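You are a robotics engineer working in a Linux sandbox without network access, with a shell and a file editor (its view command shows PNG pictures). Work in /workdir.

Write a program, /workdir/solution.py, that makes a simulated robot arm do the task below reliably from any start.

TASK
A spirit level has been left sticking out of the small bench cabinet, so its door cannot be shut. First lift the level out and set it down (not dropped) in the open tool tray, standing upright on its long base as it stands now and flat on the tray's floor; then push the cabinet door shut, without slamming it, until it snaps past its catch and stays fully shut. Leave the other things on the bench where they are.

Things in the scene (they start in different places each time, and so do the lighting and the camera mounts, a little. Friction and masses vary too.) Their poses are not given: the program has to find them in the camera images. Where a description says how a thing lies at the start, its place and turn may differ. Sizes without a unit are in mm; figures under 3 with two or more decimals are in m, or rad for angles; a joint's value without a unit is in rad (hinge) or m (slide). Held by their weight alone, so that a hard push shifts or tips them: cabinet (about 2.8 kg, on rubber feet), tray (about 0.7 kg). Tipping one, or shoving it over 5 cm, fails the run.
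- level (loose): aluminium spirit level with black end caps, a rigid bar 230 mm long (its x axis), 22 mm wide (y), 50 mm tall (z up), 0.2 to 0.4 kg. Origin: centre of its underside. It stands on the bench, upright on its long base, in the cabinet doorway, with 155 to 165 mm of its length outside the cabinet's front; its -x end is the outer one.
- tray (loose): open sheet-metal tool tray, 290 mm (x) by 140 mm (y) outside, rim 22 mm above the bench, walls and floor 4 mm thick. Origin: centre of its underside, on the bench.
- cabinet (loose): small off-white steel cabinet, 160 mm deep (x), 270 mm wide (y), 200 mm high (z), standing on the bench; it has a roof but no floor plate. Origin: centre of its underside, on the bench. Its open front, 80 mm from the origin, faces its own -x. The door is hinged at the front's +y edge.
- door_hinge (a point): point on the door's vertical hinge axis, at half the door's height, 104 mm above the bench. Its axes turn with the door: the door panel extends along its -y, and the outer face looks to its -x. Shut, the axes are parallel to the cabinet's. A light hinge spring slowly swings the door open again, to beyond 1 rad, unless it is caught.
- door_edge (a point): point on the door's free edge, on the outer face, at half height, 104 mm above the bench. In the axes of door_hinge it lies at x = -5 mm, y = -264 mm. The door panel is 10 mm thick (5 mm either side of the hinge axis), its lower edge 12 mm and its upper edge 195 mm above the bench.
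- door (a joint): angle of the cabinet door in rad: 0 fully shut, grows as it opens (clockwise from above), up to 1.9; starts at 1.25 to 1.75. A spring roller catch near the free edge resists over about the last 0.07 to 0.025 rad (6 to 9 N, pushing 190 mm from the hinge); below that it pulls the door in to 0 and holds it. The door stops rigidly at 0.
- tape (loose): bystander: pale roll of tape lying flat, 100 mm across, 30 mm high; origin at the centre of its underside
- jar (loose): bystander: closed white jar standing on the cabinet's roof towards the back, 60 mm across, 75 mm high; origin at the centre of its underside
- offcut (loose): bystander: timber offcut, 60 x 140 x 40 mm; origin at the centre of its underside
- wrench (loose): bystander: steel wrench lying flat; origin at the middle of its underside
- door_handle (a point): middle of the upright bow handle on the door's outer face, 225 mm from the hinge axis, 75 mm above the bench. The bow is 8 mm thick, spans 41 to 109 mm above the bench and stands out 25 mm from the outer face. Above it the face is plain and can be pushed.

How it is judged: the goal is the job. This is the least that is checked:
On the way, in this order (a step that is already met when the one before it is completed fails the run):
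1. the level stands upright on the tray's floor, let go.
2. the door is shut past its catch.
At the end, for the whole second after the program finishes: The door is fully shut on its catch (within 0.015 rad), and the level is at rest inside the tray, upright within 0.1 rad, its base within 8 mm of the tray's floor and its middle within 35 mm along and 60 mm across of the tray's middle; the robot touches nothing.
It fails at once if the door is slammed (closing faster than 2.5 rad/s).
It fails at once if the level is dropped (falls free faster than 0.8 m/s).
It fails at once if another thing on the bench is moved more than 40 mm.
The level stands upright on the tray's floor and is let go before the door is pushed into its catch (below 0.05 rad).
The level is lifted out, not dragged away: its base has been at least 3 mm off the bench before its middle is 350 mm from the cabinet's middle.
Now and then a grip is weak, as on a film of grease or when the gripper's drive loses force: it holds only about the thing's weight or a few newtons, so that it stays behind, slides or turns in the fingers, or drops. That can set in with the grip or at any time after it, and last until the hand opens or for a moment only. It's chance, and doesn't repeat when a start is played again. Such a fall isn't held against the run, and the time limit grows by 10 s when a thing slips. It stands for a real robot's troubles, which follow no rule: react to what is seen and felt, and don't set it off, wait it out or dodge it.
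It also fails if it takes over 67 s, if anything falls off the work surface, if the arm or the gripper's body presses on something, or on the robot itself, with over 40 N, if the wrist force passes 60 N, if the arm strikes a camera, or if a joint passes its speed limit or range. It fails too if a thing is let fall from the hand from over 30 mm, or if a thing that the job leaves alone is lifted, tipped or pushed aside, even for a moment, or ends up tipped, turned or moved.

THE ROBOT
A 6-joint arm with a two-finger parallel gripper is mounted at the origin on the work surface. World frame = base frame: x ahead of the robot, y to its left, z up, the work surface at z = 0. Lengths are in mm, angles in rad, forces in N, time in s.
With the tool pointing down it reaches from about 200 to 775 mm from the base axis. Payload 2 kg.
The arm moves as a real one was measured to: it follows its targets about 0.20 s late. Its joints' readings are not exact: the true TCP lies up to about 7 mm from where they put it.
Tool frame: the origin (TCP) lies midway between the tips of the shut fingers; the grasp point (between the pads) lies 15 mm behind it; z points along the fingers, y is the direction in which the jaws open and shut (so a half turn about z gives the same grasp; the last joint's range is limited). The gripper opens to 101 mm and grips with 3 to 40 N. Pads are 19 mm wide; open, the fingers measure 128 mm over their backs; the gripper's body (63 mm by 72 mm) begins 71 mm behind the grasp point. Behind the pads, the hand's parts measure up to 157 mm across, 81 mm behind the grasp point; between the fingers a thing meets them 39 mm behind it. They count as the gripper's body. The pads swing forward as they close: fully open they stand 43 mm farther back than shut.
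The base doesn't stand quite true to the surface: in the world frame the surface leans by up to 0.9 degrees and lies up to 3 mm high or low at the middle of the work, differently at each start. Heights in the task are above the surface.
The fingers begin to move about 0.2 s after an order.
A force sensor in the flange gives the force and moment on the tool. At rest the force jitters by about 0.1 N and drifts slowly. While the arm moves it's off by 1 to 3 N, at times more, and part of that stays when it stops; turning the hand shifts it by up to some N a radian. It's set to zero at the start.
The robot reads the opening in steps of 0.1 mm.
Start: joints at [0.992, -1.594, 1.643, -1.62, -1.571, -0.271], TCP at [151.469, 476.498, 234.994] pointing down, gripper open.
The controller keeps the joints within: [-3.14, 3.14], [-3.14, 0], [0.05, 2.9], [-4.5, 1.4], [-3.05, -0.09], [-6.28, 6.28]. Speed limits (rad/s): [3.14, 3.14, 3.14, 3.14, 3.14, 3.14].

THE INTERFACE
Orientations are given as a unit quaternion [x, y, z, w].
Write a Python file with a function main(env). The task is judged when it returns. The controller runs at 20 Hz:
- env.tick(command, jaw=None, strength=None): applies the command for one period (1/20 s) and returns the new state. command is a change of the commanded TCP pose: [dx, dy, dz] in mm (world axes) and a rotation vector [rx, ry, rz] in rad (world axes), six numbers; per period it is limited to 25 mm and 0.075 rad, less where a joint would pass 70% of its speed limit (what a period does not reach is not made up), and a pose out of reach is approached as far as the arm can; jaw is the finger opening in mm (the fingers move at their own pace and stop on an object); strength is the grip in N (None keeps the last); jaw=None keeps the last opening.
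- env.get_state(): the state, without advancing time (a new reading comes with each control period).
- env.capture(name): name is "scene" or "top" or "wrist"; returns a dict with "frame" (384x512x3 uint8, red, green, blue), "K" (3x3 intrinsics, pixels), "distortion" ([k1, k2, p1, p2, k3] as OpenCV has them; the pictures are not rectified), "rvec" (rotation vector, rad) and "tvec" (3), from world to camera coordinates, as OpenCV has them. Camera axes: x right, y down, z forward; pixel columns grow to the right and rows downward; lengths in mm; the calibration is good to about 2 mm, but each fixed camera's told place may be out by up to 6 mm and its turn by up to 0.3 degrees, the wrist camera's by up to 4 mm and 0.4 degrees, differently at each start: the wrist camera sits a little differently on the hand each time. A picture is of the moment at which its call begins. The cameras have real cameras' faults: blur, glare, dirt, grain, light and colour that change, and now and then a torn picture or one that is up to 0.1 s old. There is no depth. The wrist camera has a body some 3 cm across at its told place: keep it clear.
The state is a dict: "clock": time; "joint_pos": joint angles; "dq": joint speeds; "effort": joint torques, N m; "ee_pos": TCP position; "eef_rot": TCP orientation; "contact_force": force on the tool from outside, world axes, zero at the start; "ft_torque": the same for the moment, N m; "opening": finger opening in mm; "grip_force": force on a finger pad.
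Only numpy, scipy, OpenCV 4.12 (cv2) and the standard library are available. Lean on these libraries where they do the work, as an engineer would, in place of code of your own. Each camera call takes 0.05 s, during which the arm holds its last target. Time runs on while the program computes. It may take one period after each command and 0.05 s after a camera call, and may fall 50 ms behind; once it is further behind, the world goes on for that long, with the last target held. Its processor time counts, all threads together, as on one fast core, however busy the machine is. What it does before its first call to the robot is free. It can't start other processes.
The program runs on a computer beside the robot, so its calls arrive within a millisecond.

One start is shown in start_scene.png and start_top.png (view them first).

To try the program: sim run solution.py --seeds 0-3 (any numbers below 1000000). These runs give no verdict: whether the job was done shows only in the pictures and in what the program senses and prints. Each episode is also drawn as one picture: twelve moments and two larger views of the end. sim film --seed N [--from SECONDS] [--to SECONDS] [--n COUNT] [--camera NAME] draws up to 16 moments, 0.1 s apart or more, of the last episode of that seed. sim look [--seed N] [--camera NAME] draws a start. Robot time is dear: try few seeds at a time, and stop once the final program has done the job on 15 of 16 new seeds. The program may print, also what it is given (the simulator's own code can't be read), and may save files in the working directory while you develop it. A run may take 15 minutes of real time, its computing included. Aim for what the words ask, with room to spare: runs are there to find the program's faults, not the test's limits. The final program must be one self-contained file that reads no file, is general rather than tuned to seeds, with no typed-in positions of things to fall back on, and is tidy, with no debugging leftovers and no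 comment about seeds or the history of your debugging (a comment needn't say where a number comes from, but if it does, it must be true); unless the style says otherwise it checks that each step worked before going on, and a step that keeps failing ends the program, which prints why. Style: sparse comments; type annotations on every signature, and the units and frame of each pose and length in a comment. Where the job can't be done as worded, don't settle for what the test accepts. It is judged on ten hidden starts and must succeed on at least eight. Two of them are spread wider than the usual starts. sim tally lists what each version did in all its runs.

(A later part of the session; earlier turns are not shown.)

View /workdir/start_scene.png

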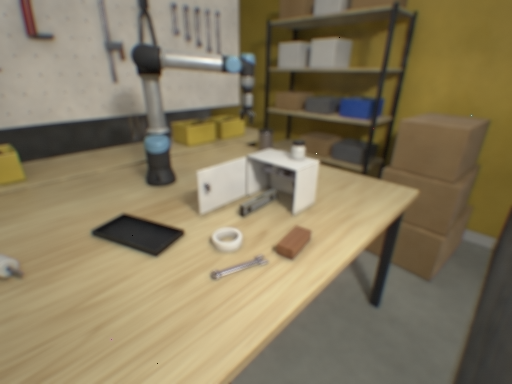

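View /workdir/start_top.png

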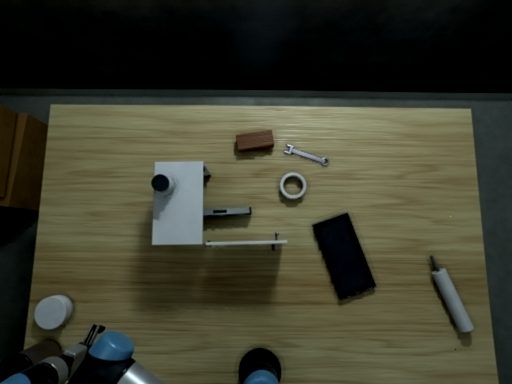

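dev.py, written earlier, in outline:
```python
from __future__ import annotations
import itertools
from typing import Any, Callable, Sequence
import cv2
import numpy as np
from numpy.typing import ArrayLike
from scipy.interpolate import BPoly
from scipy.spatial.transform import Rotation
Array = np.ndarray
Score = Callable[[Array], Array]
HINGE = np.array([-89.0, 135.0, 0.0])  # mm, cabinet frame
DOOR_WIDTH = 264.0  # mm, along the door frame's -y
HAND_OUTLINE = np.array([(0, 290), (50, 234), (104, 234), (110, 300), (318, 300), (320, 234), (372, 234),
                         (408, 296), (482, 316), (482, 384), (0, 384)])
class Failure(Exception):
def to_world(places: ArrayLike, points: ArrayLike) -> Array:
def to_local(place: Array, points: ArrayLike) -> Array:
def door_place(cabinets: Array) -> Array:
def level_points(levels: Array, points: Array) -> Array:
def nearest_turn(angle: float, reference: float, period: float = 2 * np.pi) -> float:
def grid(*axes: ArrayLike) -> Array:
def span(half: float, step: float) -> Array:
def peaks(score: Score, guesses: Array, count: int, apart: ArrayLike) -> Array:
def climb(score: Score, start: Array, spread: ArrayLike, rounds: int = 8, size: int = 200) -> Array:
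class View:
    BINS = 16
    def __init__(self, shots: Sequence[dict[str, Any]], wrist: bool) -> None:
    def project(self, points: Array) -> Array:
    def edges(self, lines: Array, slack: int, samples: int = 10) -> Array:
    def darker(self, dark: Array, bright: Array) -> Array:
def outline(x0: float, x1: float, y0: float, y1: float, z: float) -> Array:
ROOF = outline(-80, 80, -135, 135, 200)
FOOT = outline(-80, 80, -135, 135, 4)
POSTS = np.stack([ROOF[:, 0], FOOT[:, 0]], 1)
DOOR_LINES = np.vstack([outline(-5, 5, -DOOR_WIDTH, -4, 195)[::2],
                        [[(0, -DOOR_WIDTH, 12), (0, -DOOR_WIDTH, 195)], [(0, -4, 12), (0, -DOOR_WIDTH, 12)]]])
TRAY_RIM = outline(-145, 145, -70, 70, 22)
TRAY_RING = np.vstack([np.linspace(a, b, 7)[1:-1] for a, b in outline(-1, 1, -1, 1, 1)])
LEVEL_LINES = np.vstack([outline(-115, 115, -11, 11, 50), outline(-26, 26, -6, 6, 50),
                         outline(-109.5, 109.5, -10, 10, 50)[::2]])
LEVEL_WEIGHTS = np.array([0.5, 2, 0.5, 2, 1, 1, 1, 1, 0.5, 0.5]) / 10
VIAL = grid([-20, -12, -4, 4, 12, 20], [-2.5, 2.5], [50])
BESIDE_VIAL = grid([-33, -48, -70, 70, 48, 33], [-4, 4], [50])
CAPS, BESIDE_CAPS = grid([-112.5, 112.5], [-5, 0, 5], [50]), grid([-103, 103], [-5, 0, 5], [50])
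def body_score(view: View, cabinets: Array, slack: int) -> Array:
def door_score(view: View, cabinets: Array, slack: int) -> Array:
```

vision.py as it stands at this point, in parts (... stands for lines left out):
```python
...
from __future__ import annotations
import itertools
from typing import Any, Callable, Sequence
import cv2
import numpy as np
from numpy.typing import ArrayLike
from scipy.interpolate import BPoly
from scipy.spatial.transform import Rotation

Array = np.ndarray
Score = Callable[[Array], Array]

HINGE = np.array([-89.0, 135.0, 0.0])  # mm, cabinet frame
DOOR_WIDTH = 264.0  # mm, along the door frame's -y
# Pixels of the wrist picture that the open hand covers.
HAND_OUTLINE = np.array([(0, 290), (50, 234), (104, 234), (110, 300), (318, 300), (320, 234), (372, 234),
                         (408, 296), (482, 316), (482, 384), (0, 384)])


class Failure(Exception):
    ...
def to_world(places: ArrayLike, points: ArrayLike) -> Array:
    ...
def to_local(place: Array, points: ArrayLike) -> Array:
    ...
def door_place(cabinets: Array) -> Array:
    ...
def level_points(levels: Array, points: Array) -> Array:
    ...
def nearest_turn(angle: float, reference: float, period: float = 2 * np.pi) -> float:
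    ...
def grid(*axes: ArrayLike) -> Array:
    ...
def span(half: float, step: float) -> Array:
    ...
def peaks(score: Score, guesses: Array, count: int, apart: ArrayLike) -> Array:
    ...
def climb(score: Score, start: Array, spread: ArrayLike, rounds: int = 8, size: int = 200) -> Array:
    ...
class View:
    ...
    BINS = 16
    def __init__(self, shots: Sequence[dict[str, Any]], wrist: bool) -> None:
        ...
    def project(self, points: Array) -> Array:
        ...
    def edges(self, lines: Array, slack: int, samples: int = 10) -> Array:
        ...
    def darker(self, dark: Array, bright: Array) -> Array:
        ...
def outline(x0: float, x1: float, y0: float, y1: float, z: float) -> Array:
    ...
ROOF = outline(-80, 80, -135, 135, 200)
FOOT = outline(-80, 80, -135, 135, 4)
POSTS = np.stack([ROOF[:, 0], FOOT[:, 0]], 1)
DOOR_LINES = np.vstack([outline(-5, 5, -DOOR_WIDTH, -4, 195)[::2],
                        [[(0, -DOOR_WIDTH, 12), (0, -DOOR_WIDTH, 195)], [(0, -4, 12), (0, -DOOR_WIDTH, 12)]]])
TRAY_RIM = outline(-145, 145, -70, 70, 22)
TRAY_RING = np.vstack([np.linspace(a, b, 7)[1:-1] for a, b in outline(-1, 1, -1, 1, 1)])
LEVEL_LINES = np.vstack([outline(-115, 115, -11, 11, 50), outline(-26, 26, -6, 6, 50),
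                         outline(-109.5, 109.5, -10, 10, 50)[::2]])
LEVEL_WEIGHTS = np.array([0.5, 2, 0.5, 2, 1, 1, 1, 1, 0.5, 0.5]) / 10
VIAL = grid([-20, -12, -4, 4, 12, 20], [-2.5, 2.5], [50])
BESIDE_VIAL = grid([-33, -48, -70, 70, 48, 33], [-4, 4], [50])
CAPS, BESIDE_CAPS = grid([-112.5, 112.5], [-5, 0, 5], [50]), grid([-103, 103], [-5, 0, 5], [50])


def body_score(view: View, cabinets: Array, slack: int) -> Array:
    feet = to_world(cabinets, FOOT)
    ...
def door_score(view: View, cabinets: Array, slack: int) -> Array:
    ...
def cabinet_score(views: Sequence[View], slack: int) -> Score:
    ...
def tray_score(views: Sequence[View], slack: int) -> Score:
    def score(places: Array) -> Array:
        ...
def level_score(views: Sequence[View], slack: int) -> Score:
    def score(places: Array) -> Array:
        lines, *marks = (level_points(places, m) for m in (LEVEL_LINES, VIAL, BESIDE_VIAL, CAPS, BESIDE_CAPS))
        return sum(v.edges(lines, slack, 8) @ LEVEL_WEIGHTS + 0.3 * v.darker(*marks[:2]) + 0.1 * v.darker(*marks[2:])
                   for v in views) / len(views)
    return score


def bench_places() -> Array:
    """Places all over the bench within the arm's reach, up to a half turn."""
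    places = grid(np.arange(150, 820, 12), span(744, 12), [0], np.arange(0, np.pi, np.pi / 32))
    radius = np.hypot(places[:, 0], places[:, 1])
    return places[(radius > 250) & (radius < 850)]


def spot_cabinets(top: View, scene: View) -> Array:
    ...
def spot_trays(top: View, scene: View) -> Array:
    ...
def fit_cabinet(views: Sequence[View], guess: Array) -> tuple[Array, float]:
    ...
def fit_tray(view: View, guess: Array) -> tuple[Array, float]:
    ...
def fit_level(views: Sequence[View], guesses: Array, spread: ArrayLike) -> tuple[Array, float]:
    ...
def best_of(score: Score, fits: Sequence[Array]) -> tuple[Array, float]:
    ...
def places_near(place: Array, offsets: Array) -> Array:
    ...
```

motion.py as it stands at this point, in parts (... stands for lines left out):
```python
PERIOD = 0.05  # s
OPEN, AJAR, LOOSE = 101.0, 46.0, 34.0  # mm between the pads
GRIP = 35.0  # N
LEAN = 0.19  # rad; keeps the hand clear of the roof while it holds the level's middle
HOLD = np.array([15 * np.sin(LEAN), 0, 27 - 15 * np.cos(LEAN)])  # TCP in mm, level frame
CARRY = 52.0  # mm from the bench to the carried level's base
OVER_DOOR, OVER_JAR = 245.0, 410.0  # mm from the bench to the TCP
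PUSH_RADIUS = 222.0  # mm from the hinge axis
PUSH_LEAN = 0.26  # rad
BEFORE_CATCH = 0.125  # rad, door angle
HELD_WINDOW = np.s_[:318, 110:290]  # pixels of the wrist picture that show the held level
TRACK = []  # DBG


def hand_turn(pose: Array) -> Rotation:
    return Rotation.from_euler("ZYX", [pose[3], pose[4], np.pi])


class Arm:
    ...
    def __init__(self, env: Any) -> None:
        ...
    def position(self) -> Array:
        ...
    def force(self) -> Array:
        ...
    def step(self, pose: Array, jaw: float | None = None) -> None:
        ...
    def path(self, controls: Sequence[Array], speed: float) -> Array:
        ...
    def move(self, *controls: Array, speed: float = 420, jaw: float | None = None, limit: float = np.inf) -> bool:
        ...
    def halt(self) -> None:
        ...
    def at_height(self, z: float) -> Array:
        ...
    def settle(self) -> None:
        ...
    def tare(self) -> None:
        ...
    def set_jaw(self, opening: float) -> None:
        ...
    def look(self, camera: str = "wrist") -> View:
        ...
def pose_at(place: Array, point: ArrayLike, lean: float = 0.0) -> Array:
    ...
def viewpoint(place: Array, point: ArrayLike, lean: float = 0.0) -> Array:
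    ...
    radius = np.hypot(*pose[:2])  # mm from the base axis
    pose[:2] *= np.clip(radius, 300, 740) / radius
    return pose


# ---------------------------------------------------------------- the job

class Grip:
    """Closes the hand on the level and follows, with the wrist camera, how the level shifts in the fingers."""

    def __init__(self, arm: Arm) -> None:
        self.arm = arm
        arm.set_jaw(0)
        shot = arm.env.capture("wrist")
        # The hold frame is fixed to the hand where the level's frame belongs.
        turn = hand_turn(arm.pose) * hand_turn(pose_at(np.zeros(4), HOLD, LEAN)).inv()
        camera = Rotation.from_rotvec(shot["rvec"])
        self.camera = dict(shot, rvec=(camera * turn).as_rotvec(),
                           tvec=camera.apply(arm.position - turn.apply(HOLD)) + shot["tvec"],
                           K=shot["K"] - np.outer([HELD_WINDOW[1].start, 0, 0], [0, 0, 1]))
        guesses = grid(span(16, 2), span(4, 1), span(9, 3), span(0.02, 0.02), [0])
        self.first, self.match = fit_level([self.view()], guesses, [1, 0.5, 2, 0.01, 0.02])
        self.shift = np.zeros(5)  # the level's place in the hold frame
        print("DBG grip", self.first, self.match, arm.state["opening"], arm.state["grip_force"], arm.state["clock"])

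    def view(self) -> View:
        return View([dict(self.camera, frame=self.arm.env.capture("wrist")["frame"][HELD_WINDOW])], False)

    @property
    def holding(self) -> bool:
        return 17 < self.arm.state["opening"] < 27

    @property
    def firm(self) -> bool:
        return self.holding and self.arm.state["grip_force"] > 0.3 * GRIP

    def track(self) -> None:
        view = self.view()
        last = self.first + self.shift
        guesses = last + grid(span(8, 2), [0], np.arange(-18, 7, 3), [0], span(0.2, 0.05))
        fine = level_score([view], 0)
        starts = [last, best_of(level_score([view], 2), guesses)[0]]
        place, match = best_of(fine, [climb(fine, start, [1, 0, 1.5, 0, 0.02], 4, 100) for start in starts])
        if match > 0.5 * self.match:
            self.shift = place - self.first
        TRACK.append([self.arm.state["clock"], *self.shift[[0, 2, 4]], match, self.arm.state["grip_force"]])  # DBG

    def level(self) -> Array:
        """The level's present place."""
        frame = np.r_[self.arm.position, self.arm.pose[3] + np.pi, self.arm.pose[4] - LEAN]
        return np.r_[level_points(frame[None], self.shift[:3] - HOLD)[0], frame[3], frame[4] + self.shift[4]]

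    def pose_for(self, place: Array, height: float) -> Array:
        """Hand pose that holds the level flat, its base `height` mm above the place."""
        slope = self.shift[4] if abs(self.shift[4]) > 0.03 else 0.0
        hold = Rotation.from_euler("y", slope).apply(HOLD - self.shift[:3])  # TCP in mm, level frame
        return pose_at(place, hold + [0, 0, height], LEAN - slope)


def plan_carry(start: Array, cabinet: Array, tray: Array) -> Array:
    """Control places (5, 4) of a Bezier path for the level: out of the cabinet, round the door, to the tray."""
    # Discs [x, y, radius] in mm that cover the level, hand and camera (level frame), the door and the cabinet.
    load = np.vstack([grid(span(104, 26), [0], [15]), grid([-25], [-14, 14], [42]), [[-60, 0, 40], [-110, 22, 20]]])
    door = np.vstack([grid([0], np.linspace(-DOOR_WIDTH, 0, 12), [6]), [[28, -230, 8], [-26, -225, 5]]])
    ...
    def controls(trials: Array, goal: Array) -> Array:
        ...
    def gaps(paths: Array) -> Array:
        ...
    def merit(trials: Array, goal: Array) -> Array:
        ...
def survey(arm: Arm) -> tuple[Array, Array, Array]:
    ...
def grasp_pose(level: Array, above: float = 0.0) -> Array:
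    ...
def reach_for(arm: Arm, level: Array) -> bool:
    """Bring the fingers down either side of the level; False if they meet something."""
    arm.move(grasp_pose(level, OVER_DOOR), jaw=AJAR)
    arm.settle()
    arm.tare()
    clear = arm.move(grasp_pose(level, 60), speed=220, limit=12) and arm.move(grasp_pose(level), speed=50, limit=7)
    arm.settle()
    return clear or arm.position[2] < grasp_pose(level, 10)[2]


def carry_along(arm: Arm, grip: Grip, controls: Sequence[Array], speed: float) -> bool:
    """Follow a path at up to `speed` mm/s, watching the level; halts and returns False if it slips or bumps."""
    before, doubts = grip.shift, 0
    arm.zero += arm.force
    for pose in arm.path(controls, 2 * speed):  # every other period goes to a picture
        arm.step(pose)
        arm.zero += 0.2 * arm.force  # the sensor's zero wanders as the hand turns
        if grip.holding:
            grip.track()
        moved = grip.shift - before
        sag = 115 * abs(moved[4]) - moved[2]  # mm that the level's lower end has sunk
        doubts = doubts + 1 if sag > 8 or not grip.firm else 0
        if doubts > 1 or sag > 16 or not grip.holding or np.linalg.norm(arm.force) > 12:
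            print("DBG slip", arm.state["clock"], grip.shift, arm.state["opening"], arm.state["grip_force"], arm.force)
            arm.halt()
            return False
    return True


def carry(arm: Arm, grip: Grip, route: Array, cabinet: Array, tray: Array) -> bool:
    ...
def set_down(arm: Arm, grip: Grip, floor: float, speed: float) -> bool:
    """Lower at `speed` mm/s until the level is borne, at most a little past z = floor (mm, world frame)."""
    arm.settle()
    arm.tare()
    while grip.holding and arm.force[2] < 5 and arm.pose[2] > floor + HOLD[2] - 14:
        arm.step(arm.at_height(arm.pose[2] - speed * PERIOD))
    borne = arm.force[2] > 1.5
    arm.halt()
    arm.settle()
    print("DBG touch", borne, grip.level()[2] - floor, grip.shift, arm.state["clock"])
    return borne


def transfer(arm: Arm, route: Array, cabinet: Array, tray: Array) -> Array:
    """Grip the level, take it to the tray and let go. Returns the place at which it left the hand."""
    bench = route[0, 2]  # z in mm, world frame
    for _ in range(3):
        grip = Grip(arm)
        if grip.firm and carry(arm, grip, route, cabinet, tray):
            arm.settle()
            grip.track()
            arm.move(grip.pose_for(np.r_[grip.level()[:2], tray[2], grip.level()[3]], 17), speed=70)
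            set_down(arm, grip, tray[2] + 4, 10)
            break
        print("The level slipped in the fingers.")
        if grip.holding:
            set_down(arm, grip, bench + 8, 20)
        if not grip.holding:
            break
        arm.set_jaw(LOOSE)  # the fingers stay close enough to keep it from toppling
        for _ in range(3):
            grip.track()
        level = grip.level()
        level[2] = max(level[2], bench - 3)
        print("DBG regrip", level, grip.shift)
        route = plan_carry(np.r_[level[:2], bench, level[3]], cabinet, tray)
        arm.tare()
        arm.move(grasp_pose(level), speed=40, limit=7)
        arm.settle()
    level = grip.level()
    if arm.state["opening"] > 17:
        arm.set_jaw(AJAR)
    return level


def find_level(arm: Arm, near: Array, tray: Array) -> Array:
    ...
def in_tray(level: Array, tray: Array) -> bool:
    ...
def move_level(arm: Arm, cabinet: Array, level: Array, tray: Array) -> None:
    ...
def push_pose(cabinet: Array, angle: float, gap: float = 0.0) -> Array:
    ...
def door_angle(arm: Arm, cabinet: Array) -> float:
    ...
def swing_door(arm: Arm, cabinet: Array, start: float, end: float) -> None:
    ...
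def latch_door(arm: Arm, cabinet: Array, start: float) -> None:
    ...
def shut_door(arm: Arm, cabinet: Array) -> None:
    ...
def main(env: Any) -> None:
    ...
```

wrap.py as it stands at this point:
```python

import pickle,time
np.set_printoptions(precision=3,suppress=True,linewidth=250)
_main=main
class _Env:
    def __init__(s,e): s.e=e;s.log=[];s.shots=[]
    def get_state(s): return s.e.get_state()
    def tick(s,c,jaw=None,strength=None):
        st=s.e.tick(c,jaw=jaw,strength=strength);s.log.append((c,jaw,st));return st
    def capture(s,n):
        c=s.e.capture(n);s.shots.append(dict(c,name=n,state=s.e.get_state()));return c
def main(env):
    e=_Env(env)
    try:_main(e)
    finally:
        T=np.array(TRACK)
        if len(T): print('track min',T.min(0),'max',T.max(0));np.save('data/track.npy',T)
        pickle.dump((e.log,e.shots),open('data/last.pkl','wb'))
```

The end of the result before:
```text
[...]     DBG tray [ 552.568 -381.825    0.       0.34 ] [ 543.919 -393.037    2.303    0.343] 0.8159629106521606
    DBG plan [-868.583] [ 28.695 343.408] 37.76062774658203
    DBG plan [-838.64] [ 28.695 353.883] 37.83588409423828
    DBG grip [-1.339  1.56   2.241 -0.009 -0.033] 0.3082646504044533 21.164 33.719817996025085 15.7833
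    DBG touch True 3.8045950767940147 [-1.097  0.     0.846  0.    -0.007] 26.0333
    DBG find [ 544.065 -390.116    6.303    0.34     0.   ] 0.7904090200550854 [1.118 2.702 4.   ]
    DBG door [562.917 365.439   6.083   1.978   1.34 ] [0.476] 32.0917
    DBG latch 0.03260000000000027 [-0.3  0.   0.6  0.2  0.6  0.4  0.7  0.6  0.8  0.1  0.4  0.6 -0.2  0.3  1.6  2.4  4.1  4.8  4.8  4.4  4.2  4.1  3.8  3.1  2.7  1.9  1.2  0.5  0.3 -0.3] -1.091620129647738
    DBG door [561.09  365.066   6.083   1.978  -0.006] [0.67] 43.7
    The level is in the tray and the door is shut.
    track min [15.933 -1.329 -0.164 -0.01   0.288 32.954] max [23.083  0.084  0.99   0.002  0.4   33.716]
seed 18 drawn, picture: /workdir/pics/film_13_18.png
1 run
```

```bash
cd /workdir; cat > ov.py <<'E'
import pickle,sys
import dev;from dev import *
def draw(c,v,lines,box,sc):
    im=cv2.undistort(c['frame'][...,::-1].copy(),c['K'],c['distortion']);x,y,w,h=box
    im=im[y:y+h,x:x+w];im=(255*(im/255.)**.7).astype(np.uint8);im=cv2.resize(im,None,fx=sc,fy=sc,interpolation=cv2.INTER_CUBIC)
    for a,b in (v.project(np.vstack(lines).astype(np.float32))-[x,y]+.5)*sc-.5:
        for p in np.linspace(a,b,int(np.linalg.norm(a-b)/9)+2): cv2.circle(im,tuple(np.rint(p).astype(int).tolist()),1,(0,0,255),-1)
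    return im
def held(c):
    st=c['state'];turn=Rotation.from_quat(st['eef_rot'])*hand_turn(pose_at(np.zeros(4),HOLD,LEAN)).inv();cam=Rotation.from_rotvec(c['rvec'])
    return dict(c,rvec=(cam*turn).as_rotvec(),tvec=cam.apply(st['ee_pos']-turn.apply(HOLD))+c['tvec'],K=c['K']-np.outer([110,0,0],[0,0,1]))
if __name__=='__main__':
  rows=[]
  for s,cab,lv,f0,f1 in [(13,[631.043,209.573,3.658,1.56,1.286],[609.722,87.987,3.147,1.627,0],[6.736,.957,-7.48,-.001,-.041],[1.617,0,2.513,0,.05]),(18,[563.117,365.609,6.083,1.978,1.344],[644.352,262.51,7.518,2.064,0],[-1.339,1.56,2.241,-.009,-.033],[-1.1,0,.85,0,-.007])]:
    W=[c for c in pickle.load(open(f'data/r{s}.pkl','rb'))[1] if c['name']=='wrist'];cab=np.array(cab)
    L=[to_world(cab,ROOF),to_world(cab,POSTS),to_world(door_place(cab),DOOR_LINES),level_points(np.array([lv]),LEVEL_LINES)[0]]
    cam=held(W[9]);H=[c for c in W if c['state']['opening']<30];r=[draw(W[i],View(W[i:i+3],True),L,(60,0,420,318),2) for i in (3,)]
    r.insert(0,draw(W[0],View(W[:3],True),L,(60,0,260,318),2))
    for c,f in ((H[1],np.array(f0)),(H[-1],np.add(f0,f1))):
        c=dict(cam,frame=c['frame'][HELD_WINDOW]);r.append(draw(c,View([c],False),[level_points(f[None],LEVEL_LINES)[0]],(0,0,180,318),2))
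    rows.append(np.hstack(r))
  cv2.imwrite('m.png',np.vstack(rows))
E
python3 ov.py
```

View /workdir/m.png

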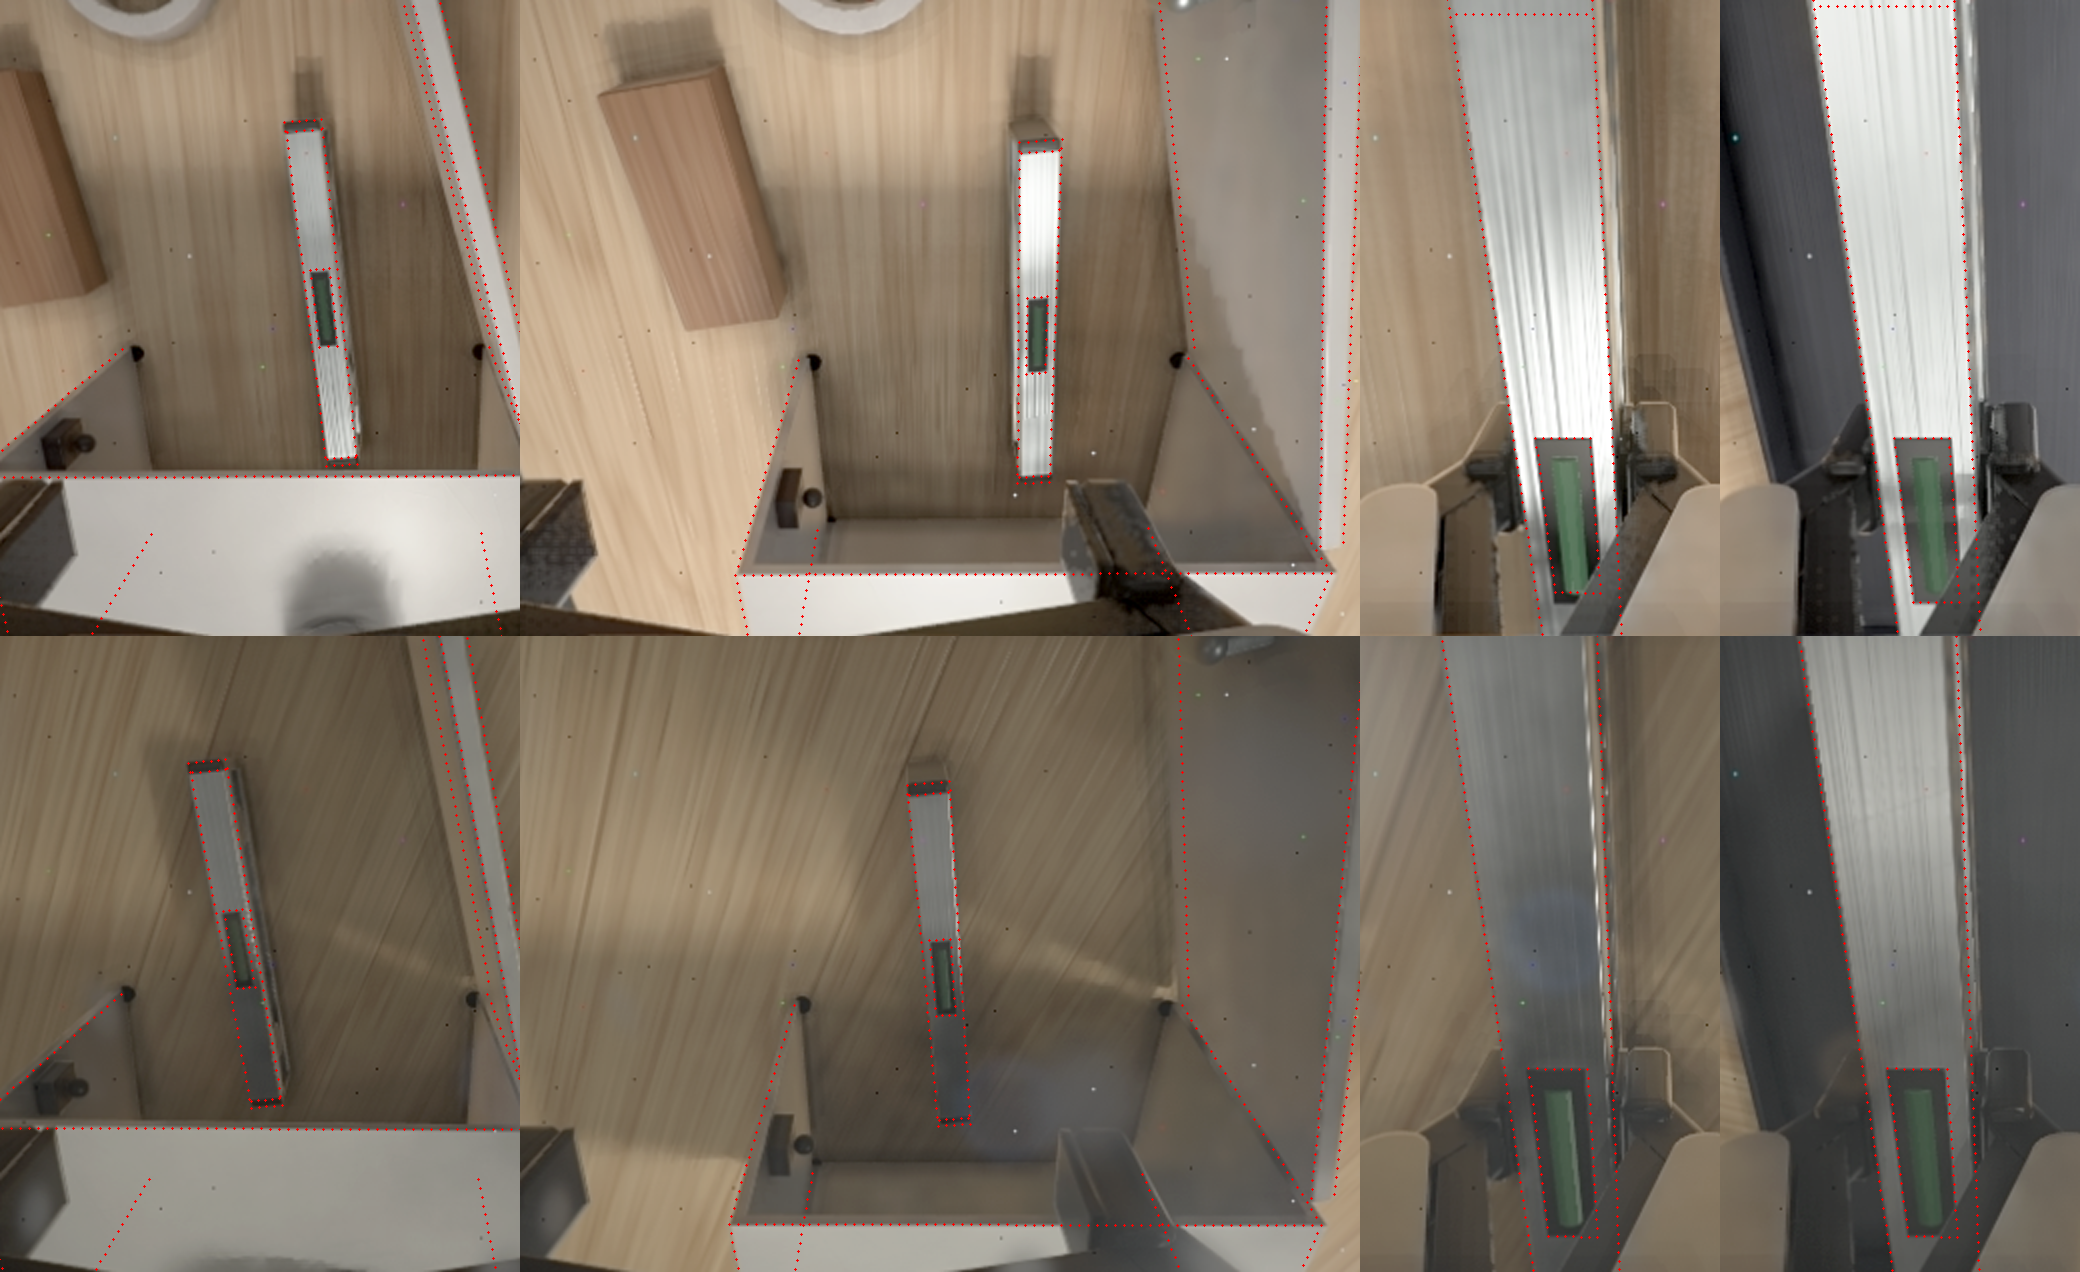

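```bash
cd /workdir; cat > cal.py <<'E'
from ov import *
from scipy.optimize import differential_evolution as de
D={}
for s,cab in [(13,[631.043,209.573,3.658,1.56,1.286]),(18,[563.117,365.609,6.083,1.978,1.344]),(0,[565.175,304.449,6.1,2.046,1.429])]:
    W=[c for c in pickle.load(open(f'data/r{s}.pkl','rb'))[1] if c['name']=='wrist'];cab=np.array(cab)
    V=[View(W[:3],True),View(W[3:6],True),View(W[-6:-3],True)];E=View(W[-3:],True)
    if s==0:V.append(View(W[9:12],True))
    def sc(P,sl):
        t=0
        for v in V+[E]:
            d=door_place(P[:,:5]);c,s_=np.cos(P[:,3]),np.sin(P[:,3]);d[:,0]+=c*P[:,5]-s_*P[:,6];d[:,1]+=s_*P[:,5]+c*P[:,6]
            if v is E:d[:,3]=P[:,3]
            t=t+body_score(v,P,sl)+v.edges(to_world(d,DOOR_LINES),sl,24)@[1,1,.4,.4]
        return t
    p=climb(lambda P:sc(P,1),np.r_[cab,0,0],[2,2,3,.01,.02,2,3],12,800);p=climb(lambda P:sc(P,0),p,[1,1,1,.003,.005,1,1],12,800)
    print(s,p,sc(p[None],0),sc(np.r_[cab,0,0][None],0))
    H=[c for c in W if c['state']['opening']<30];cam=held(H[0]);HV=[View([dict(cam,frame=c['frame'][HELD_WINDOW])],False) for c in H[::max(1,len(H)//8)]]
    def hs(P,sl):
        L=np.array([level_points(np.r_[p[:4],0][None],np.vstack([outline(-95,15,-p[4],p[4],50)[1::2],outline(-26,26,-p[5],p[5],50),outline(-p[6],p[6],-p[7],p[7],p[8])]))[0] for p in P])
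        E_=sum(v.edges(L,sl,24) for v in HV)/len(HV);hs.e=E_
        return E_@[2,2,1,1,1,1,.5,.5,.5,.5]
    g=grid(span(10,2),span(3,1),span(9,3),[0],[10.4],[6],[21.5],[2.6],[50.5]);p=best_of(lambda P:hs(P,1),g)[0]
    p=climb(lambda P:hs(P,0),p,[1,.5,1.5,.006,.4,.3,.7,.4,.6],25,400);hs(p[None],0);print('  held',p,hs.e)
E
python3 cal.py
```

```text
13 [629.647 209.145   4.514   1.556   1.287   2.256  -2.402] [4.272] [3.704]
  held [ 6.592  1.637 -3.418  0.002 10.916  6.093 21.255  2.859 50.922] [[0.3   0.4   0.501 0.367 0.217 0.476 0.222 0.207 0.089 0.186]]
18 [562.31  364.992   6.448   1.971   1.34    1.515  -1.775] [3.816] [3.469]
  held [ 4.832  0.232 -3.185  0.002 11.078  6.17  20.985  2.899 51.192] [[0.242 0.343 0.488 0.372 0.251 0.438 0.26  0.355 0.175 0.189]]
0 [564.828 303.263   8.854   2.046   1.428   2.287  -1.463] [5.707] [4.777]
  held [ 3.422  1.258 -1.942  0.001 10.461  6.044 20.725  2.858 51.453] [[0.246 0.357 0.336 0.393 0.19  0.388 0.148 0.181 0.328 0.191]]
```

```bash
cd /workdir; python3 - <<'E'
v=open('vision.py').read()
v=v.replace("[-89.0, 135.0, 0.0]","[-87.0, 133.0, 0.0]")
v=v.replace('''VIAL = grid([-20''','''CLOSE_LINES = np.vstack([outline(-95, 15, -10.8, 10.8, 50)[1::2], outline(-26, 26, -6.1, 6.1, 50),
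                         outline(-21, 21, -2.9, 2.9, 51.2)])
CLOSE_WEIGHTS = np.array([2.5, 1.5, 1, 1, 1, 1, 0.5, 0.5, 0.5, 0.5]) / 10
VIAL = grid([-20''',1)
v=v.replace('''def bench_places(''','''def close_score(view: View, slack: int, expected: Array) -> Score:
    """Score for the level between the fingers, slightly favouring the expected place."""
    def score(places: Array) -> Array:
        change = np.abs(places - expected) @ [1, 2, 1, 200, 100]  # mm
        return view.edges(level_points(places, CLOSE_LINES), slack, 20) @ CLOSE_WEIGHTS - 0.03 * np.tanh(change / 15)
    return score


def fit_close(view: View, expected: Array, offsets: Array, spread: ArrayLike) -> tuple[Array, float]:
    """The place of the level between the fingers, searched at offsets from the expected one, and its score."""
    fine = close_score(view, 0, expected)
    starts = [expected, best_of(close_score(view, 1, expected), expected + offsets)[0]]
    return best_of(fine, [climb(fine, start, spread, 5, 100) for start in starts])


def bench_places(''')
open('vision.py','w').write(v)
s=open('motion.py').read()
a=s.index('class Grip');b=s.index('    def level(self)')
s=s[:a]+'''class Grip:
    """Follows the level between the fingers with the wrist camera.

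    Its places are in the hold frame, which is fixed to the hand where the level's own frame belongs.
    """

    def __init__(self, arm: Arm) -> None:
        self.arm = arm
        shot = arm.env.capture("wrist")
        turn = hand_turn(arm.pose) * hand_turn(pose_at(np.zeros(4), HOLD, LEAN)).inv()
        camera = Rotation.from_rotvec(shot["rvec"])
        self.camera = dict(shot, rvec=(camera * turn).as_rotvec(),
                           tvec=camera.apply(arm.position - turn.apply(HOLD)) + shot["tvec"],
                           K=shot["K"] - np.outer([HELD_WINDOW[1].start, 0, 0], [0, 0, 1]))
        self.shift = np.zeros(5)  # the level's place

    def measure(self, offsets: Array, spread: ArrayLike) -> bool:
        view = View([dict(self.camera, frame=self.arm.env.capture("wrist")["frame"][HELD_WINDOW])], False)
        place, match = fit_close(view, self.shift, offsets, spread)
        TRACK.append([self.arm.state["clock"], *place, match, self.arm.state["grip_force"]])  # DBG
        if match > 0.13:
            self.shift = place
        return match > 0.13

    def track(self) -> bool:
        return self.measure(SLIP_OFFSETS, [0.7, 0, 1, 0, 0.015])

    def take(self) -> None:
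        """Centre the fingers on the level's middle and close them."""
        arm = self.arm
        self.measure(grid(span(14, 2), span(7, 0.7), span(9, 3), [0], [0]), [1, 0.5, 1.5, 0.01, 0])
        level = self.level()
        print("DBG centre", self.shift, level, TRACK[-1][-2])
        level[4] *= abs(level[4]) > 0.04
        arm.tare()
        arm.move(grasp_pose(level), speed=40, limit=7)
        arm.settle()
        arm.set_jaw(0)
        self.shift = np.zeros(5)
        self.measure(grid(span(8, 1.5), span(3.5, 0.7), span(9, 3), [0], [0]), [1, 0.5, 1.5, 0.005, 0])
        print("DBG grip", self.shift, TRACK[-1][-2:], arm.state["opening"], arm.state["clock"])

    @property
    def holding(self) -> bool:
        return 17 < self.arm.state["opening"] < 27

    @property
    def firm(self) -> bool:
        return self.holding and self.arm.state["grip_force"] > 0.3 * GRIP

'''+s[b:]
s=s.replace('''        """The level's present place."""''','''        """The level's place in the world frame."""''')
s=s.replace("[0], frame[3], frame[4] + self.shift[4]]","[0], frame[3:] + self.shift[3:]]")
s=s.replace("TRACK = []  # DBG","SLIP_OFFSETS = grid(span(6, 1.5), [0], np.arange(-20, 7, 2), [0], span(0.2, 0.05))  # changes of the held level's place\nTRACK = []  # DBG")
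s=s.replace('''    for _ in range(3):
        grip = Grip(arm)
        if grip.firm''','''    grip = Grip(arm)
    for _ in range(3):
        grip.take()
        route[0, [0, 1, 3]] = grip.level()[[0, 1, 3]]
        if grip.firm''')
s=s.replace('''        level[2] = max(level[2], bench - 3)
''','').replace('''        arm.tare()
        arm.move(grasp_pose(level), speed=40, limit=7)
        arm.settle()
    level = grip''','''    level = grip''')
s=s.replace("arm.move(grasp_pose(level), speed=50, limit=7)","arm.move(grasp_pose(level, 5), speed=50, limit=7)").replace("grasp_pose(level, 10)[2]","grasp_pose(level, 12)[2]")
open('motion.py','w').write(s)
w=open('wrap.py').read()
w=w.replace("T.min(0),'max',T.max(0))","T[1:].min(0),'max',T[1:].max(0))")
open('wrap.py','w').write(w)
E
bash run.sh; cat > tt.py <<'E'
from ov import *
import time
for s in sys.argv[1:]:
    W=[c for c in pickle.load(open(f'data/r{s}.pkl','rb'))[1] if c['name']=='wrist']
    H=[c for c in W if c['state']['opening']<30];cam=held(H[0]);mk=lambda c:View([dict(cam,frame=c['frame'][HELD_WINDOW])],False)
    p,m=fit_close(mk(H[0]),np.zeros(5),grid(span(8, 1.5), span(3.5, 0.7), span(9, 3), [0], [0]), [1, 0.5, 1.5, 0.005, 0]);print(p,m);T=[];t=time.process_time()
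    for c in H: p,m=fit_close(mk(c),p,SLIP_OFFSETS,[0.7, 0, 1, 0, 0.015]);T.append([*p,m])
    print(np.min(T,0),np.max(T,0),(time.process_time()-t)/len(H))
E
OMP_NUM_THREADS=1 python3 tt.py 0 13 18
```

```text
[ 4.351  0.952 -2.755  0.003  0.   ] 0.3260008396533126
[ 4.339  0.952 -6.023  0.003 -0.     0.303] [ 4.355  0.952 -2.746  0.003  0.01   0.344] 0.01927306155555555
[ 6.582  1.648 -3.413  0.006  0.   ] 0.34458103228886505
[ 6.131  1.648 -4.196  0.006 -0.003  0.281] [ 7.717  1.648 -3.072  0.006  0.015  0.373] 0.016427005684931505
[ 4.199  0.382 -2.346  0.01   0.   ] 0.2931497328152036
[ 3.72   0.382 -3.55   0.01  -0.008  0.284] [ 5.519  0.382 -2.308  0.01   0.006  0.359] 0.014323642041095893
```

```bash
cd /workdir; bash run.sh 4 8 9 16 21 30 | grep -v "^1 run\|DBG plan"
```

```text
seed 4: ran (44.58 s, 1.73 s of it while the program computed)
  peaks (forces smoothed over 0.04 s; joint_speed as a share of its limit): {'wrist_N': 11.24, 'joint_speed': 0.31}
  printed:
    DBG cab [611.519 245.34    0.      1.7     1.456] [618.612 242.664   1.791   1.711   1.467] 0.9549976287409663 level [647.67  123.747   1.369   1.701   0.   ] 0.694224926456809 [-121.812  -12.137   -0.422]
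    DBG tray [ 521.263 -243.622    0.       2.872] [ 520.676 -250.098   -5.988    2.881] 0.8769762516021729
    DBG centre [ 4.932 -0.366 -7.828  0.004  0.   ] [647.483 127.912  -1.233   1.705   0.   ] 0.3409349033588481
    DBG grip [-0.032 -0.265 -0.001  0.     0.   ] [0.3184704065195924, 33.42170834541321] 21.307 15.7167
    DBG touch True 7.621634158001077 [-1.132 -0.265  0.568  0.    -0.01 ] 25.0667
    DBG find [ 520.358 -246.806   -1.988   -0.256    0.   ] 0.7821500897407532 [ 1.157 -3.099  4.   ]
    DBG door [617.738 243.209   1.791   1.711   1.465] [0.547] 30.8833
    DBG latch 0.017200000000000312 [-0.1 -0.1 -0.1 -0.4  0.  -0.4 -0.2 -0.2 -0.2 -0.  -0.1 -0.1  0.7  1.8  3.5  4.6  4.9  4.6  4.2  4.   4.2  3.2  3.   2.5  1.8  1.6  1.4  0.6 -0.3 -0.6] -1.2273328568511481
    DBG door [622.996 243.033   1.791   1.711   0.001] [0.777] 43.0417
    The level is in the tray and the door is shut.
    track min [15.717 -1.132 -0.265 -0.511  0.    -0.01   0.31  32.792] max [22.517  0.351 -0.265  0.568  0.     0.001  0.342 33.423]
seed 4 drawn, picture: /workdir/pics/film_14_4.png
seed 8: ran (43.91 s, 1.81 s of it while the program computed)
  peaks (forces smoothed over 0.04 s; joint_speed as a share of its limit): {'wrist_N': 12.24, 'joint_speed': 0.31}
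  printed:
    DBG cab [575.741 224.369   0.      1.545   1.346] [576.864 223.816   2.049   1.506   1.325] 0.9929187211906537 level [586.947  96.836   2.039   1.467   0.   ] 0.7574127960950137 [-126.061  -18.281   -0.01 ]
    DBG tray [ 531.702 -238.201    0.       3.018] [ 532.126 -238.869   -4.115    3.022] 0.8485004901885986
    DBG centre [ 5.256 -1.802 -8.11   0.002  0.   ] [589.18  101.097  -0.855   1.469   0.   ] 0.3451580152982953
    DBG grip [-0.44  -1.682  0.56  -0.001  0.   ] [0.3372744958429176, 32.8253173828125] 21.307 15.3917
    DBG touch True 5.193435646830278 [-0.312 -1.682  0.775 -0.001  0.004] 24.3917
    DBG find [ 531.035 -236.684   -0.115   -0.124    0.   ] 0.7918169813230633 [ 1.343 -2.04   4.   ]
    DBG door [577.231 224.518   2.049   1.506   1.325] [0.58] 29.9917
    DBG latch 0.0018000000000003569 [-0.1 -0.2 -0.8 -0.5 -0.5 -0.2 -0.2 -0.  -0.4 -0.3 -0.4 -0.6 -0.6  0.1  1.1  2.2  4.   4.6  4.9  4.1  4.1  3.5  3.   2.8  2.6  1.9  1.7  0.8  0.7 -0.3] -1.6181878444754838
    DBG door [577.613 222.469   2.049   1.506  -0.027] [0.678] 42.325
    The level is in the tray and the door is shut.
    track min [15.392 -0.447 -1.682  0.56  -0.001  0.     0.337 32.03 ] max [21.592 -0.148 -1.682  0.801 -0.001  0.004  0.367 32.828]
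seed 8 drawn, picture: /workdir/pics/film_15_8.png
seed 9: ran (46.0 s, 1.7 s of it while the program computed)
  peaks (forces smoothed over 0.04 s; joint_speed as a share of its limit): {'wrist_N': 10.6, 'joint_speed': 0.31}
  printed:
    DBG cab [602.773 315.744   0.      1.75    1.284] [599.394 308.98    2.081   1.75    1.281] 1.1491727381944656 level [646.302 186.695   0.498   1.829   0.   ] 0.7075120210647583 [-128.686  -24.373   -1.583]
    DBG tray [ 519.764 -298.698    0.       2.839] [ 510.964 -306.734   -0.967    2.85 ] 0.8000830411911011
    DBG centre [ 7.093 -1.273 -7.852 -0.003  0.   ] [645.91  193.14   -2.22    1.826   0.   ] 0.2849709894986093
    DBG grip [-0.486  1.242 -0.039 -0.     0.   ] [0.29490766627421017, 33.68233859539032] 21.164 16.325
    DBG touch True 3.5777455557273568 [-1.25   1.242  0.371 -0.    -0.007] 26.375
    DBG find [ 508.034 -302.553    3.033   -0.29     0.   ] 0.7889077732572333 [ 4.007 -3.162  4.   ]
    DBG door [600.24  309.847   2.081   1.75    1.281] [0.618] 32.45
    DBG latch 0.008400000000000338 [ 0.2  0.6  0.3 -0.1  0.6  0.3  0.8  0.4  0.3  0.3  0.2  0.9  0.4  1.   2.2  4.   5.2  5.6  5.5  5.3  4.6  4.   3.8  3.1  2.9  2.2  2.1  0.9  0.3 -0.3] -0.5149755781363792
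    DBG door [603.831 310.585   2.081   1.75    0.   ] [0.706] 44.4583
    The level is in the tray and the door is shut.
    track min [16.325 -1.25   1.242 -0.4   -0.    -0.007  0.28  32.841] max [23.475 -0.486  1.242  0.371 -0.     0.     0.332 33.684]
seed 9 drawn, picture: /workdir/pics/film_16_9.png
seed 16: ran (47.86 s, 1.86 s of it while the program computed)
  peaks (forces smoothed over 0.04 s; joint_speed as a share of its limit): {'wrist_N': 7.75, 'joint_speed': 0.37}
  printed:
    DBG cab [478.713 403.418   0.      2.335   1.49 ] [483.68  403.575   6.923   2.302   1.464] 0.8864939750172198 level [599.618 342.12    4.976   2.394   0.   ] 0.7300579555332661 [-123.177  -45.232   -1.947]
    DBG tray [ 485.033 -241.678    0.       2.995] [ 489.417 -243.033    6.89     3.017] 0.8487793207168579
    DBG centre [ 4.512 -1.39  -7.467  0.001  0.   ] [597.814 345.662   2.743   2.395   0.   ] 0.35796883804406326
    DBG grip [ 0.017 -1.047 -0.066 -0.001  0.   ] [0.3545992452428298, 32.76714026927948] 21.307 16.3167
    DBG touch True -0.23782696399155157 [-0.689 -1.047  0.333 -0.001 -0.006] 27.7167
    DBG find [ 486.712 -240.079   10.89    -0.127    0.   ] 0.820632364973426 [ 3.049 -2.597  4.   ]
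    DBG door [484.853 402.826   6.923   2.302   1.463] [0.592] 34.0583
    DBG latch 0.019400000000000306 [ 0.  -0.4 -0.5 -0.6 -0.5 -0.6 -0.1 -0.1 -0.1  0.  -0.1  0.1 -0.5  0.5  1.6  3.3  4.7  5.2  4.9  4.7  4.   3.6  3.1  2.   2.1  1.5  1.1  0.6 -0.5 -0.3] -1.3975357953788683
    DBG door [488.484 402.128   6.923   2.302  -0.022] [0.674] 46.2417
    The level is in the tray and the door is shut.
    track min [16.317 -1.445 -1.047 -0.199 -0.001 -0.012  0.322 32.144] max [24.367  0.017 -1.047  0.875 -0.001  0.     0.381 32.767]
seed 16 drawn, picture: /workdir/pics/film_17_16.png
seed 21: ran (46.13 s, 1.78 s of it while the program computed)
  peaks (forces smoothed over 0.04 s; joint_speed as a share of its limit): {'wrist_N': 11.26, 'joint_speed': 0.36}
  printed:
    DBG cab [683.316 204.384   0.      1.337   1.748] [679.688 195.521   4.305   1.351   1.74 ] 0.9151699732989073 level [656.513  77.024   1.254   1.389   0.   ] 0.6703235257416964 [-120.698   -3.263   -3.051]
    DBG tray [ 413.503 -347.46     0.       2.831] [ 404.879 -354.708   -0.19     2.824] 0.8491276502609253
    DBG centre [ 6.02  -1.21  -7.175  0.01   0.   ] [658.64   81.944  -0.69    1.398   0.   ] 0.3530928046899169
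    DBG grip [ 0.042 -0.601 -0.205  0.001  0.   ] [0.35761297328906955, 33.383989334106445] 21.307 16.4167
    DBG touch True 6.466004831944278 [-1.231 -0.601  0.632  0.001 -0.01 ] 25.7667
    DBG find [ 403.266 -350.748    3.81    -0.315    0.   ] 0.7706593700218947 [ 2.768 -3.259  4.   ]
    DBG door [680.063 196.12    4.305   1.351   1.744] [0.651] 31.6333
    DBG latch 0.006200000000000344 [-0.1  0.   0.3  0.3  0.2  0.5  0.4  0.1  0.6  0.2 -0.1 -0.2  1.3  2.5  4.   5.7  5.5  5.3  4.8  4.4  4.3  3.8  3.2  2.2  1.9  1.2  1.3  0.8 -0.4 -0.9] -1.2269911423507462
    DBG door [684.427 195.158   4.305   1.351  -0.001] [0.776] 44.5917
    The level is in the tray and the door is shut.
    track min [16.417 -1.248 -0.601 -0.795  0.001 -0.01   0.257 32.638] max [23.117  0.639 -0.601  0.632  0.001  0.005  0.362 33.384]
seed 21 drawn, picture: /workdir/pics/film_18_21.png
seed 30: ran (44.06 s, 1.71 s of it while the program computed)
  peaks (forces smoothed over 0.04 s; joint_speed as a share of its limit): {'wrist_N': 10.38, 'joint_speed': 0.39}
  printed:
    DBG cab [431.632 358.486   0.      2.21    1.75 ] [436.205 359.718  -5.078   2.173   1.696] 0.8346710636280477 level [517.385 262.709  -5.63    2.221   0.   ] 0.6892952937632799 [-125.928  -11.95    -0.552]
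    DBG tray [ 562.441 -213.554    0.       2.828] [ 570.591 -218.635   -4.886    2.832] 0.7989391684532166
    DBG centre [ 7.818  1.035 -5.841  0.003  0.   ] [512.287 267.697  -6.335   2.224   0.   ] 0.307908103207453
    DBG grip [-0.259 -0.297  0.009  0.     0.   ] [0.3314627413997145, 33.392881751060486] 21.307 15.6917
    DBG touch True 3.3537937780567653 [-0.557 -0.297  0.085  0.    -0.007] 24.3917
    DBG find [ 576.027 -218.158   -0.886    2.832    0.   ] 0.8015666093677283 [-5.034 -2.109  4.   ]
    DBG door [436.006 360.454  -5.078   2.173   1.699] [0.566] 29.7083
    DBG latch 0.010600000000000331 [-0.   0.1  0.1 -0.3 -0.4 -0.2  0.1 -0.   0.3 -0.  -0.4  0.1  0.2 -0.1 -0.1  0.9  2.8  4.1  5.1  5.   4.8  4.5  3.8  3.6  3.   2.2  1.9  0.9  0.6  0. ] -1.0356370942181228
    DBG door [440.095 363.526  -5.078   2.173  -0.019] [0.634] 42.5167
    The level is in the tray and the door is shut.
    track min [15.692 -0.558 -0.297 -0.493  0.    -0.012  0.304 32.698] max [21.592 -0.259 -0.297  0.085  0.     0.     0.333 33.395]
seed 30 drawn, picture: /workdir/pics/film_19_30.png
```

```bash
cd /workdir; cat > com.py <<'E'
import pickle,sys,numpy as np
from scipy.spatial.transform import Rotation as R
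for s in sys.argv[1:]:
    log=[l[2] for l in pickle.load(open(f'data/r{s}.pkl','rb'))[0]]
    i=next(i for i,l in enumerate(log) if l['grip_force']>5);j=next(j for j in range(i,len(log)) if log[j]['ee_pos'][2]>log[i]['ee_pos'][2]+15)
    d=lambda k:np.mean([l[k] for l in log[j:j+7]],0)-np.mean([l[k] for l in log[i-9:i-3]],0)
    M=R.from_quat(log[i]['eef_rot']).as_matrix();F=d('contact_force');print(s,F.round(1),(M.T@d('ft_torque'))[1]/F[2]*1000)
E
python3 com.py 0 13 18 4 8 9 16 21 30
python3 - <<'E'
s=open('motion.py').read()
s=s.replace('''            arm.move(grip.pose_for(np.r_[grip.level()[:2], tray[2], grip.level()[3]], 17), speed=70)
            set_down(arm, grip, tray[2] + 4, 10)''','''            arm.tare()
            arm.move(grip.pose_for(np.r_[grip.level()[:2], tray[2], grip.level()[3]], 20), speed=60, limit=7)
            set_down(arm, grip, tray[2] + 4, 10)''')
s=s.replace('''    arm.settle()
    arm.tare()
    while grip.holding''','''    while grip.holding''')
s=s.replace('''        if grip.holding:
            set_down(arm, grip, bench + 8, 20)
''','''        arm.settle()
        arm.tare()
        set_down(arm, grip, bench + 8, 20)
''')
open('motion.py','w').write(s)
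w=open('wrap.py').read()
w=w.replace('''        st=s.e.tick(c,jaw=jaw,strength=strength);''','''        now=s.e.get_state();t=now['clock'];fake=False
        if jaw is not None: s.jaw=jaw
        if FAULT:
            if s.t0 is None and now['grip_force']>5: s.t0=t
            if s.t0 is not None and s.jaw>0: s.over=True
            if s.t0 is not None and not s.over:
                fake=FAULT[0]<t-s.t0<FAULT[0]+FAULT[1];jaw=FAULT[2] if fake else 0
        st=s.e.tick(c,jaw=jaw,strength=strength)
        if fake and FAULT[3]: st=dict(st,grip_force=33.)
        ''').replace("s.e=e;","s.e=e;s.t0=None;s.jaw=101;s.over=False;")
open('wrap.py','w').write(w)
E
cat > run.sh <<'E'
(cat vision.py motion.py wrap.py; echo "FAULT=${FAULT:-None}"; echo "$EXTRA") > dev.py
for s in "$@"; do sim run dev.py --seeds $s | grep -v "^1 run\|DBG plan\|DBG cab\|DBG tray"; mv data/last.pkl data/r$s.pkl; done
E
FAULT="(0.2,30,22.6,1)" bash run.sh 1; FAULT="(3.0,0.4,23,1)" bash run.sh 2;  FAULT="(4.4,0.4,23,1)" bash run.sh 3
```

```text
0 [-0.1 -0.5 -3.3] -47.93540310665259
13 [-0.1  0.5 -2.7] -56.80243807697402
18 [ 0.1  0.2 -3.4] -50.552533896574516
4 [-0.   0.1 -3.1] -43.53932209017897
8 [ 0.1  0.4 -3. ] -50.734047666671245
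9 [-0.3 -0.5 -4.2] -46.144390368655685
16 [ 0.1  0.1 -3.3] -53.584154991835554
21 [-0.3  0.  -3. ] -55.871960400769574
30 [-0.4  0.4 -2.9] -52.737805046354175
seed 1: ran (49.57 s, 1.92 s of it while the program computed)
  peaks (forces smoothed over 0.04 s; joint_speed as a share of its limit): {'wrist_N': 14.74, 'joint_speed': 0.34}
  printed:
    DBG centre [ 4.698  0.031 -8.306  0.005  0.   ] [570.278 235.156   0.135   1.903   0.   ] 0.33967296544361936
    DBG grip [-0.734 -2.94   0.997 -0.001  0.   ] [0.3192850610378929, 32.62924790382385] 21.307 15.9917
    DBG slip 16.6917 [-2.637 -2.94  -9.975 -0.001 -0.016] 22.594 33.0 [ 0.528 -0.296 -0.156]
    The level slipped in the fingers.
    DBG touch False -20.659111072269965 [-2.637 -2.94  -9.975 -0.001 -0.016] 18.5417
    DBG regrip [574.028 233.447   2.827   1.901  -0.013] [-2.797 -2.94   1.973 -0.001 -0.013]
    DBG centre [-2.781 -2.94   1.959 -0.001 -0.013] [574.023 233.462   2.813   1.902  -0.013] 0.3457242051901705
    DBG grip [ 2.405 -2.947 -2.033 -0.001  0.   ] [0.3032439826580309, 32.692776918411255] 21.307 20.6167
    DBG touch True 8.967942038604729 [ 0.794 -2.947 -1.1   -0.001 -0.009] 30.0667
    DBG find [ 398.473 -250.865   -0.799   -0.087    0.   ] 0.7831615211442113 [-0.139  1.525  4.   ]
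    DBG door [486.851 334.038   4.054   1.889   1.405] [0.6] 36.0417
    DBG latch 0.023800000000000293 [ 0.4 -0.2  0.1  0.1 -0.1  0.2 -0.5 -0.3 -0.3 -0.1 -0.2 -0.2 -0.4  0.5  1.5  2.6  4.3  5.1  5.   5.6  4.8  4.3  3.8  3.2  2.7  2.2  1.3  0.8  0.6 -0.4] -1.0195824032483973
    DBG door [490.54  335.212   4.054   1.889   0.   ] [0.802] 48.0083
    The level is in the tray and the door is shut.
    track min [15.992 -3.661 -2.947 -9.975 -0.001 -0.054  0.228  0.   ] max [27.667  2.535 -2.94   1.973 -0.001  0.005  0.346 33.   ]
seed 1 drawn, picture: /workdir/pics/film_20_1.png
seed 2: ran (50.83 s, 2.27 s of it while the program computed)
  peaks (forces smoothed over 0.04 s; joint_speed as a share of its limit): {'wrist_N': 17.09, 'joint_speed': 0.42}
  printed:
    DBG centre [ 4.747 -1.29  -6.819 -0.002  0.   ] [576.647 188.775   1.      1.697   0.   ] 0.3205960790852897
    DBG grip [ 0.195  0.454 -0.332 -0.003  0.   ] [0.3207501594868651, 33.69851589202881] 21.164 15.925
    DBG slip 19.325 [  1.186   0.454 -31.299  -0.003  -0.097] 23.023000000000003 33.0 [-0.741 -0.151  1.552]
    The level slipped in the fingers.
    DBG touch True 8.310352990684054 [  1.186   0.454 -31.299  -0.003  -0.097] 21.125
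    DBG regrip [635.993   3.968  18.902   1.996  -0.097] [  1.186   0.454 -31.299  -0.003  -0.097]
    DBG centre [ 18.408   1.206 -28.138  -0.03   -0.097] [628.16   19.324  22.063   1.969  -0.097] 0.2402519824552214
    DBG grip [ 9.167  0.613 -4.253  0.002  0.   ] [0.24340959360267372, 30.36269724369049] 21.307 24.0667
    DBG touch True 0.3264741913889013 [ 7.06   0.613 -5.79   0.002 -0.042] 31.8667
    DBG find [ 604.834 -274.032    0.559    2.778    0.   ] 0.8250165455043317 [-5.838  0.759  4.   ]
    DBG door [543.799 307.363   2.994   1.792   1.475] [0.623] 37.2667
    DBG latch 0.03260000000000027 [-0.4 -0.1 -0.   0.1 -0.4 -0.1  0.1 -0.2  0.5  0.5  0.5  0.6  0.6  1.4  2.4  3.9  5.2  5.2  4.9  5.   4.3  3.9  3.   2.9  2.3  1.4  1.1  0.9 -0.  -0.2] -1.2857689779048918
    DBG door [547.51  308.253   2.994   1.792   0.003] [0.812] 49.175
    The level is in the tray and the door is shut.
    track min [ 15.925  -4.155   0.454 -35.729  -0.03   -0.097   0.112   0.   ] max [28.767 18.408  1.206 -0.332  0.002  0.005  0.337 33.7  ]
seed 2 drawn, picture: /workdir/pics/film_21_2.png
seed 3: ran (28.1 s, 1.95 s of it while the program computed)
  peaks (forces smoothed over 0.04 s; joint_speed as a share of its limit): {'wrist_N': 5.47, 'joint_speed': 0.34}
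  printed:
    DBG centre [ 3.931  0.897 -6.946  0.01   0.   ] [697.427 157.86    0.839   1.839   0.   ] 0.3577073452013545
    DBG grip [ 0.379 -0.115 -0.567 -0.     0.   ] [0.34348015295570705, 34.66585636138916] 21.164 16.3583
    DBG slip 21.2583 [-1.911 -0.115 -4.791 -0.    -0.001] 23.023000000000003 0.0 [-0.074  1.924  1.242]
    The level slipped in the fingers.
    DBG touch False 32.260624856471004 [-1.911 -0.115 -4.791 -0.    -0.001] 22.5583
    DBG find [ 669.585 -301.898   -2.995    2.649    0.   ] 0.26161020145518704 [ -63.574 -105.501    4.   ]
    DBG find2 [ 623.779 -221.52   -19.369    2.441    0.027] 0.3650946807812943 [   2.393 -170.364  -12.374]
    Stopped: the level is not to be seen upright where it left the hand; it may have toppled.
    track min [ 16.358  -4.691  -0.115 -25.854  -0.     -0.212   0.07    0.   ] max [21.258  6.025 -0.115 -0.567 -0.     0.175  0.35  34.666]
seed 3 drawn, picture: /workdir/pics/film_22_3.png
```

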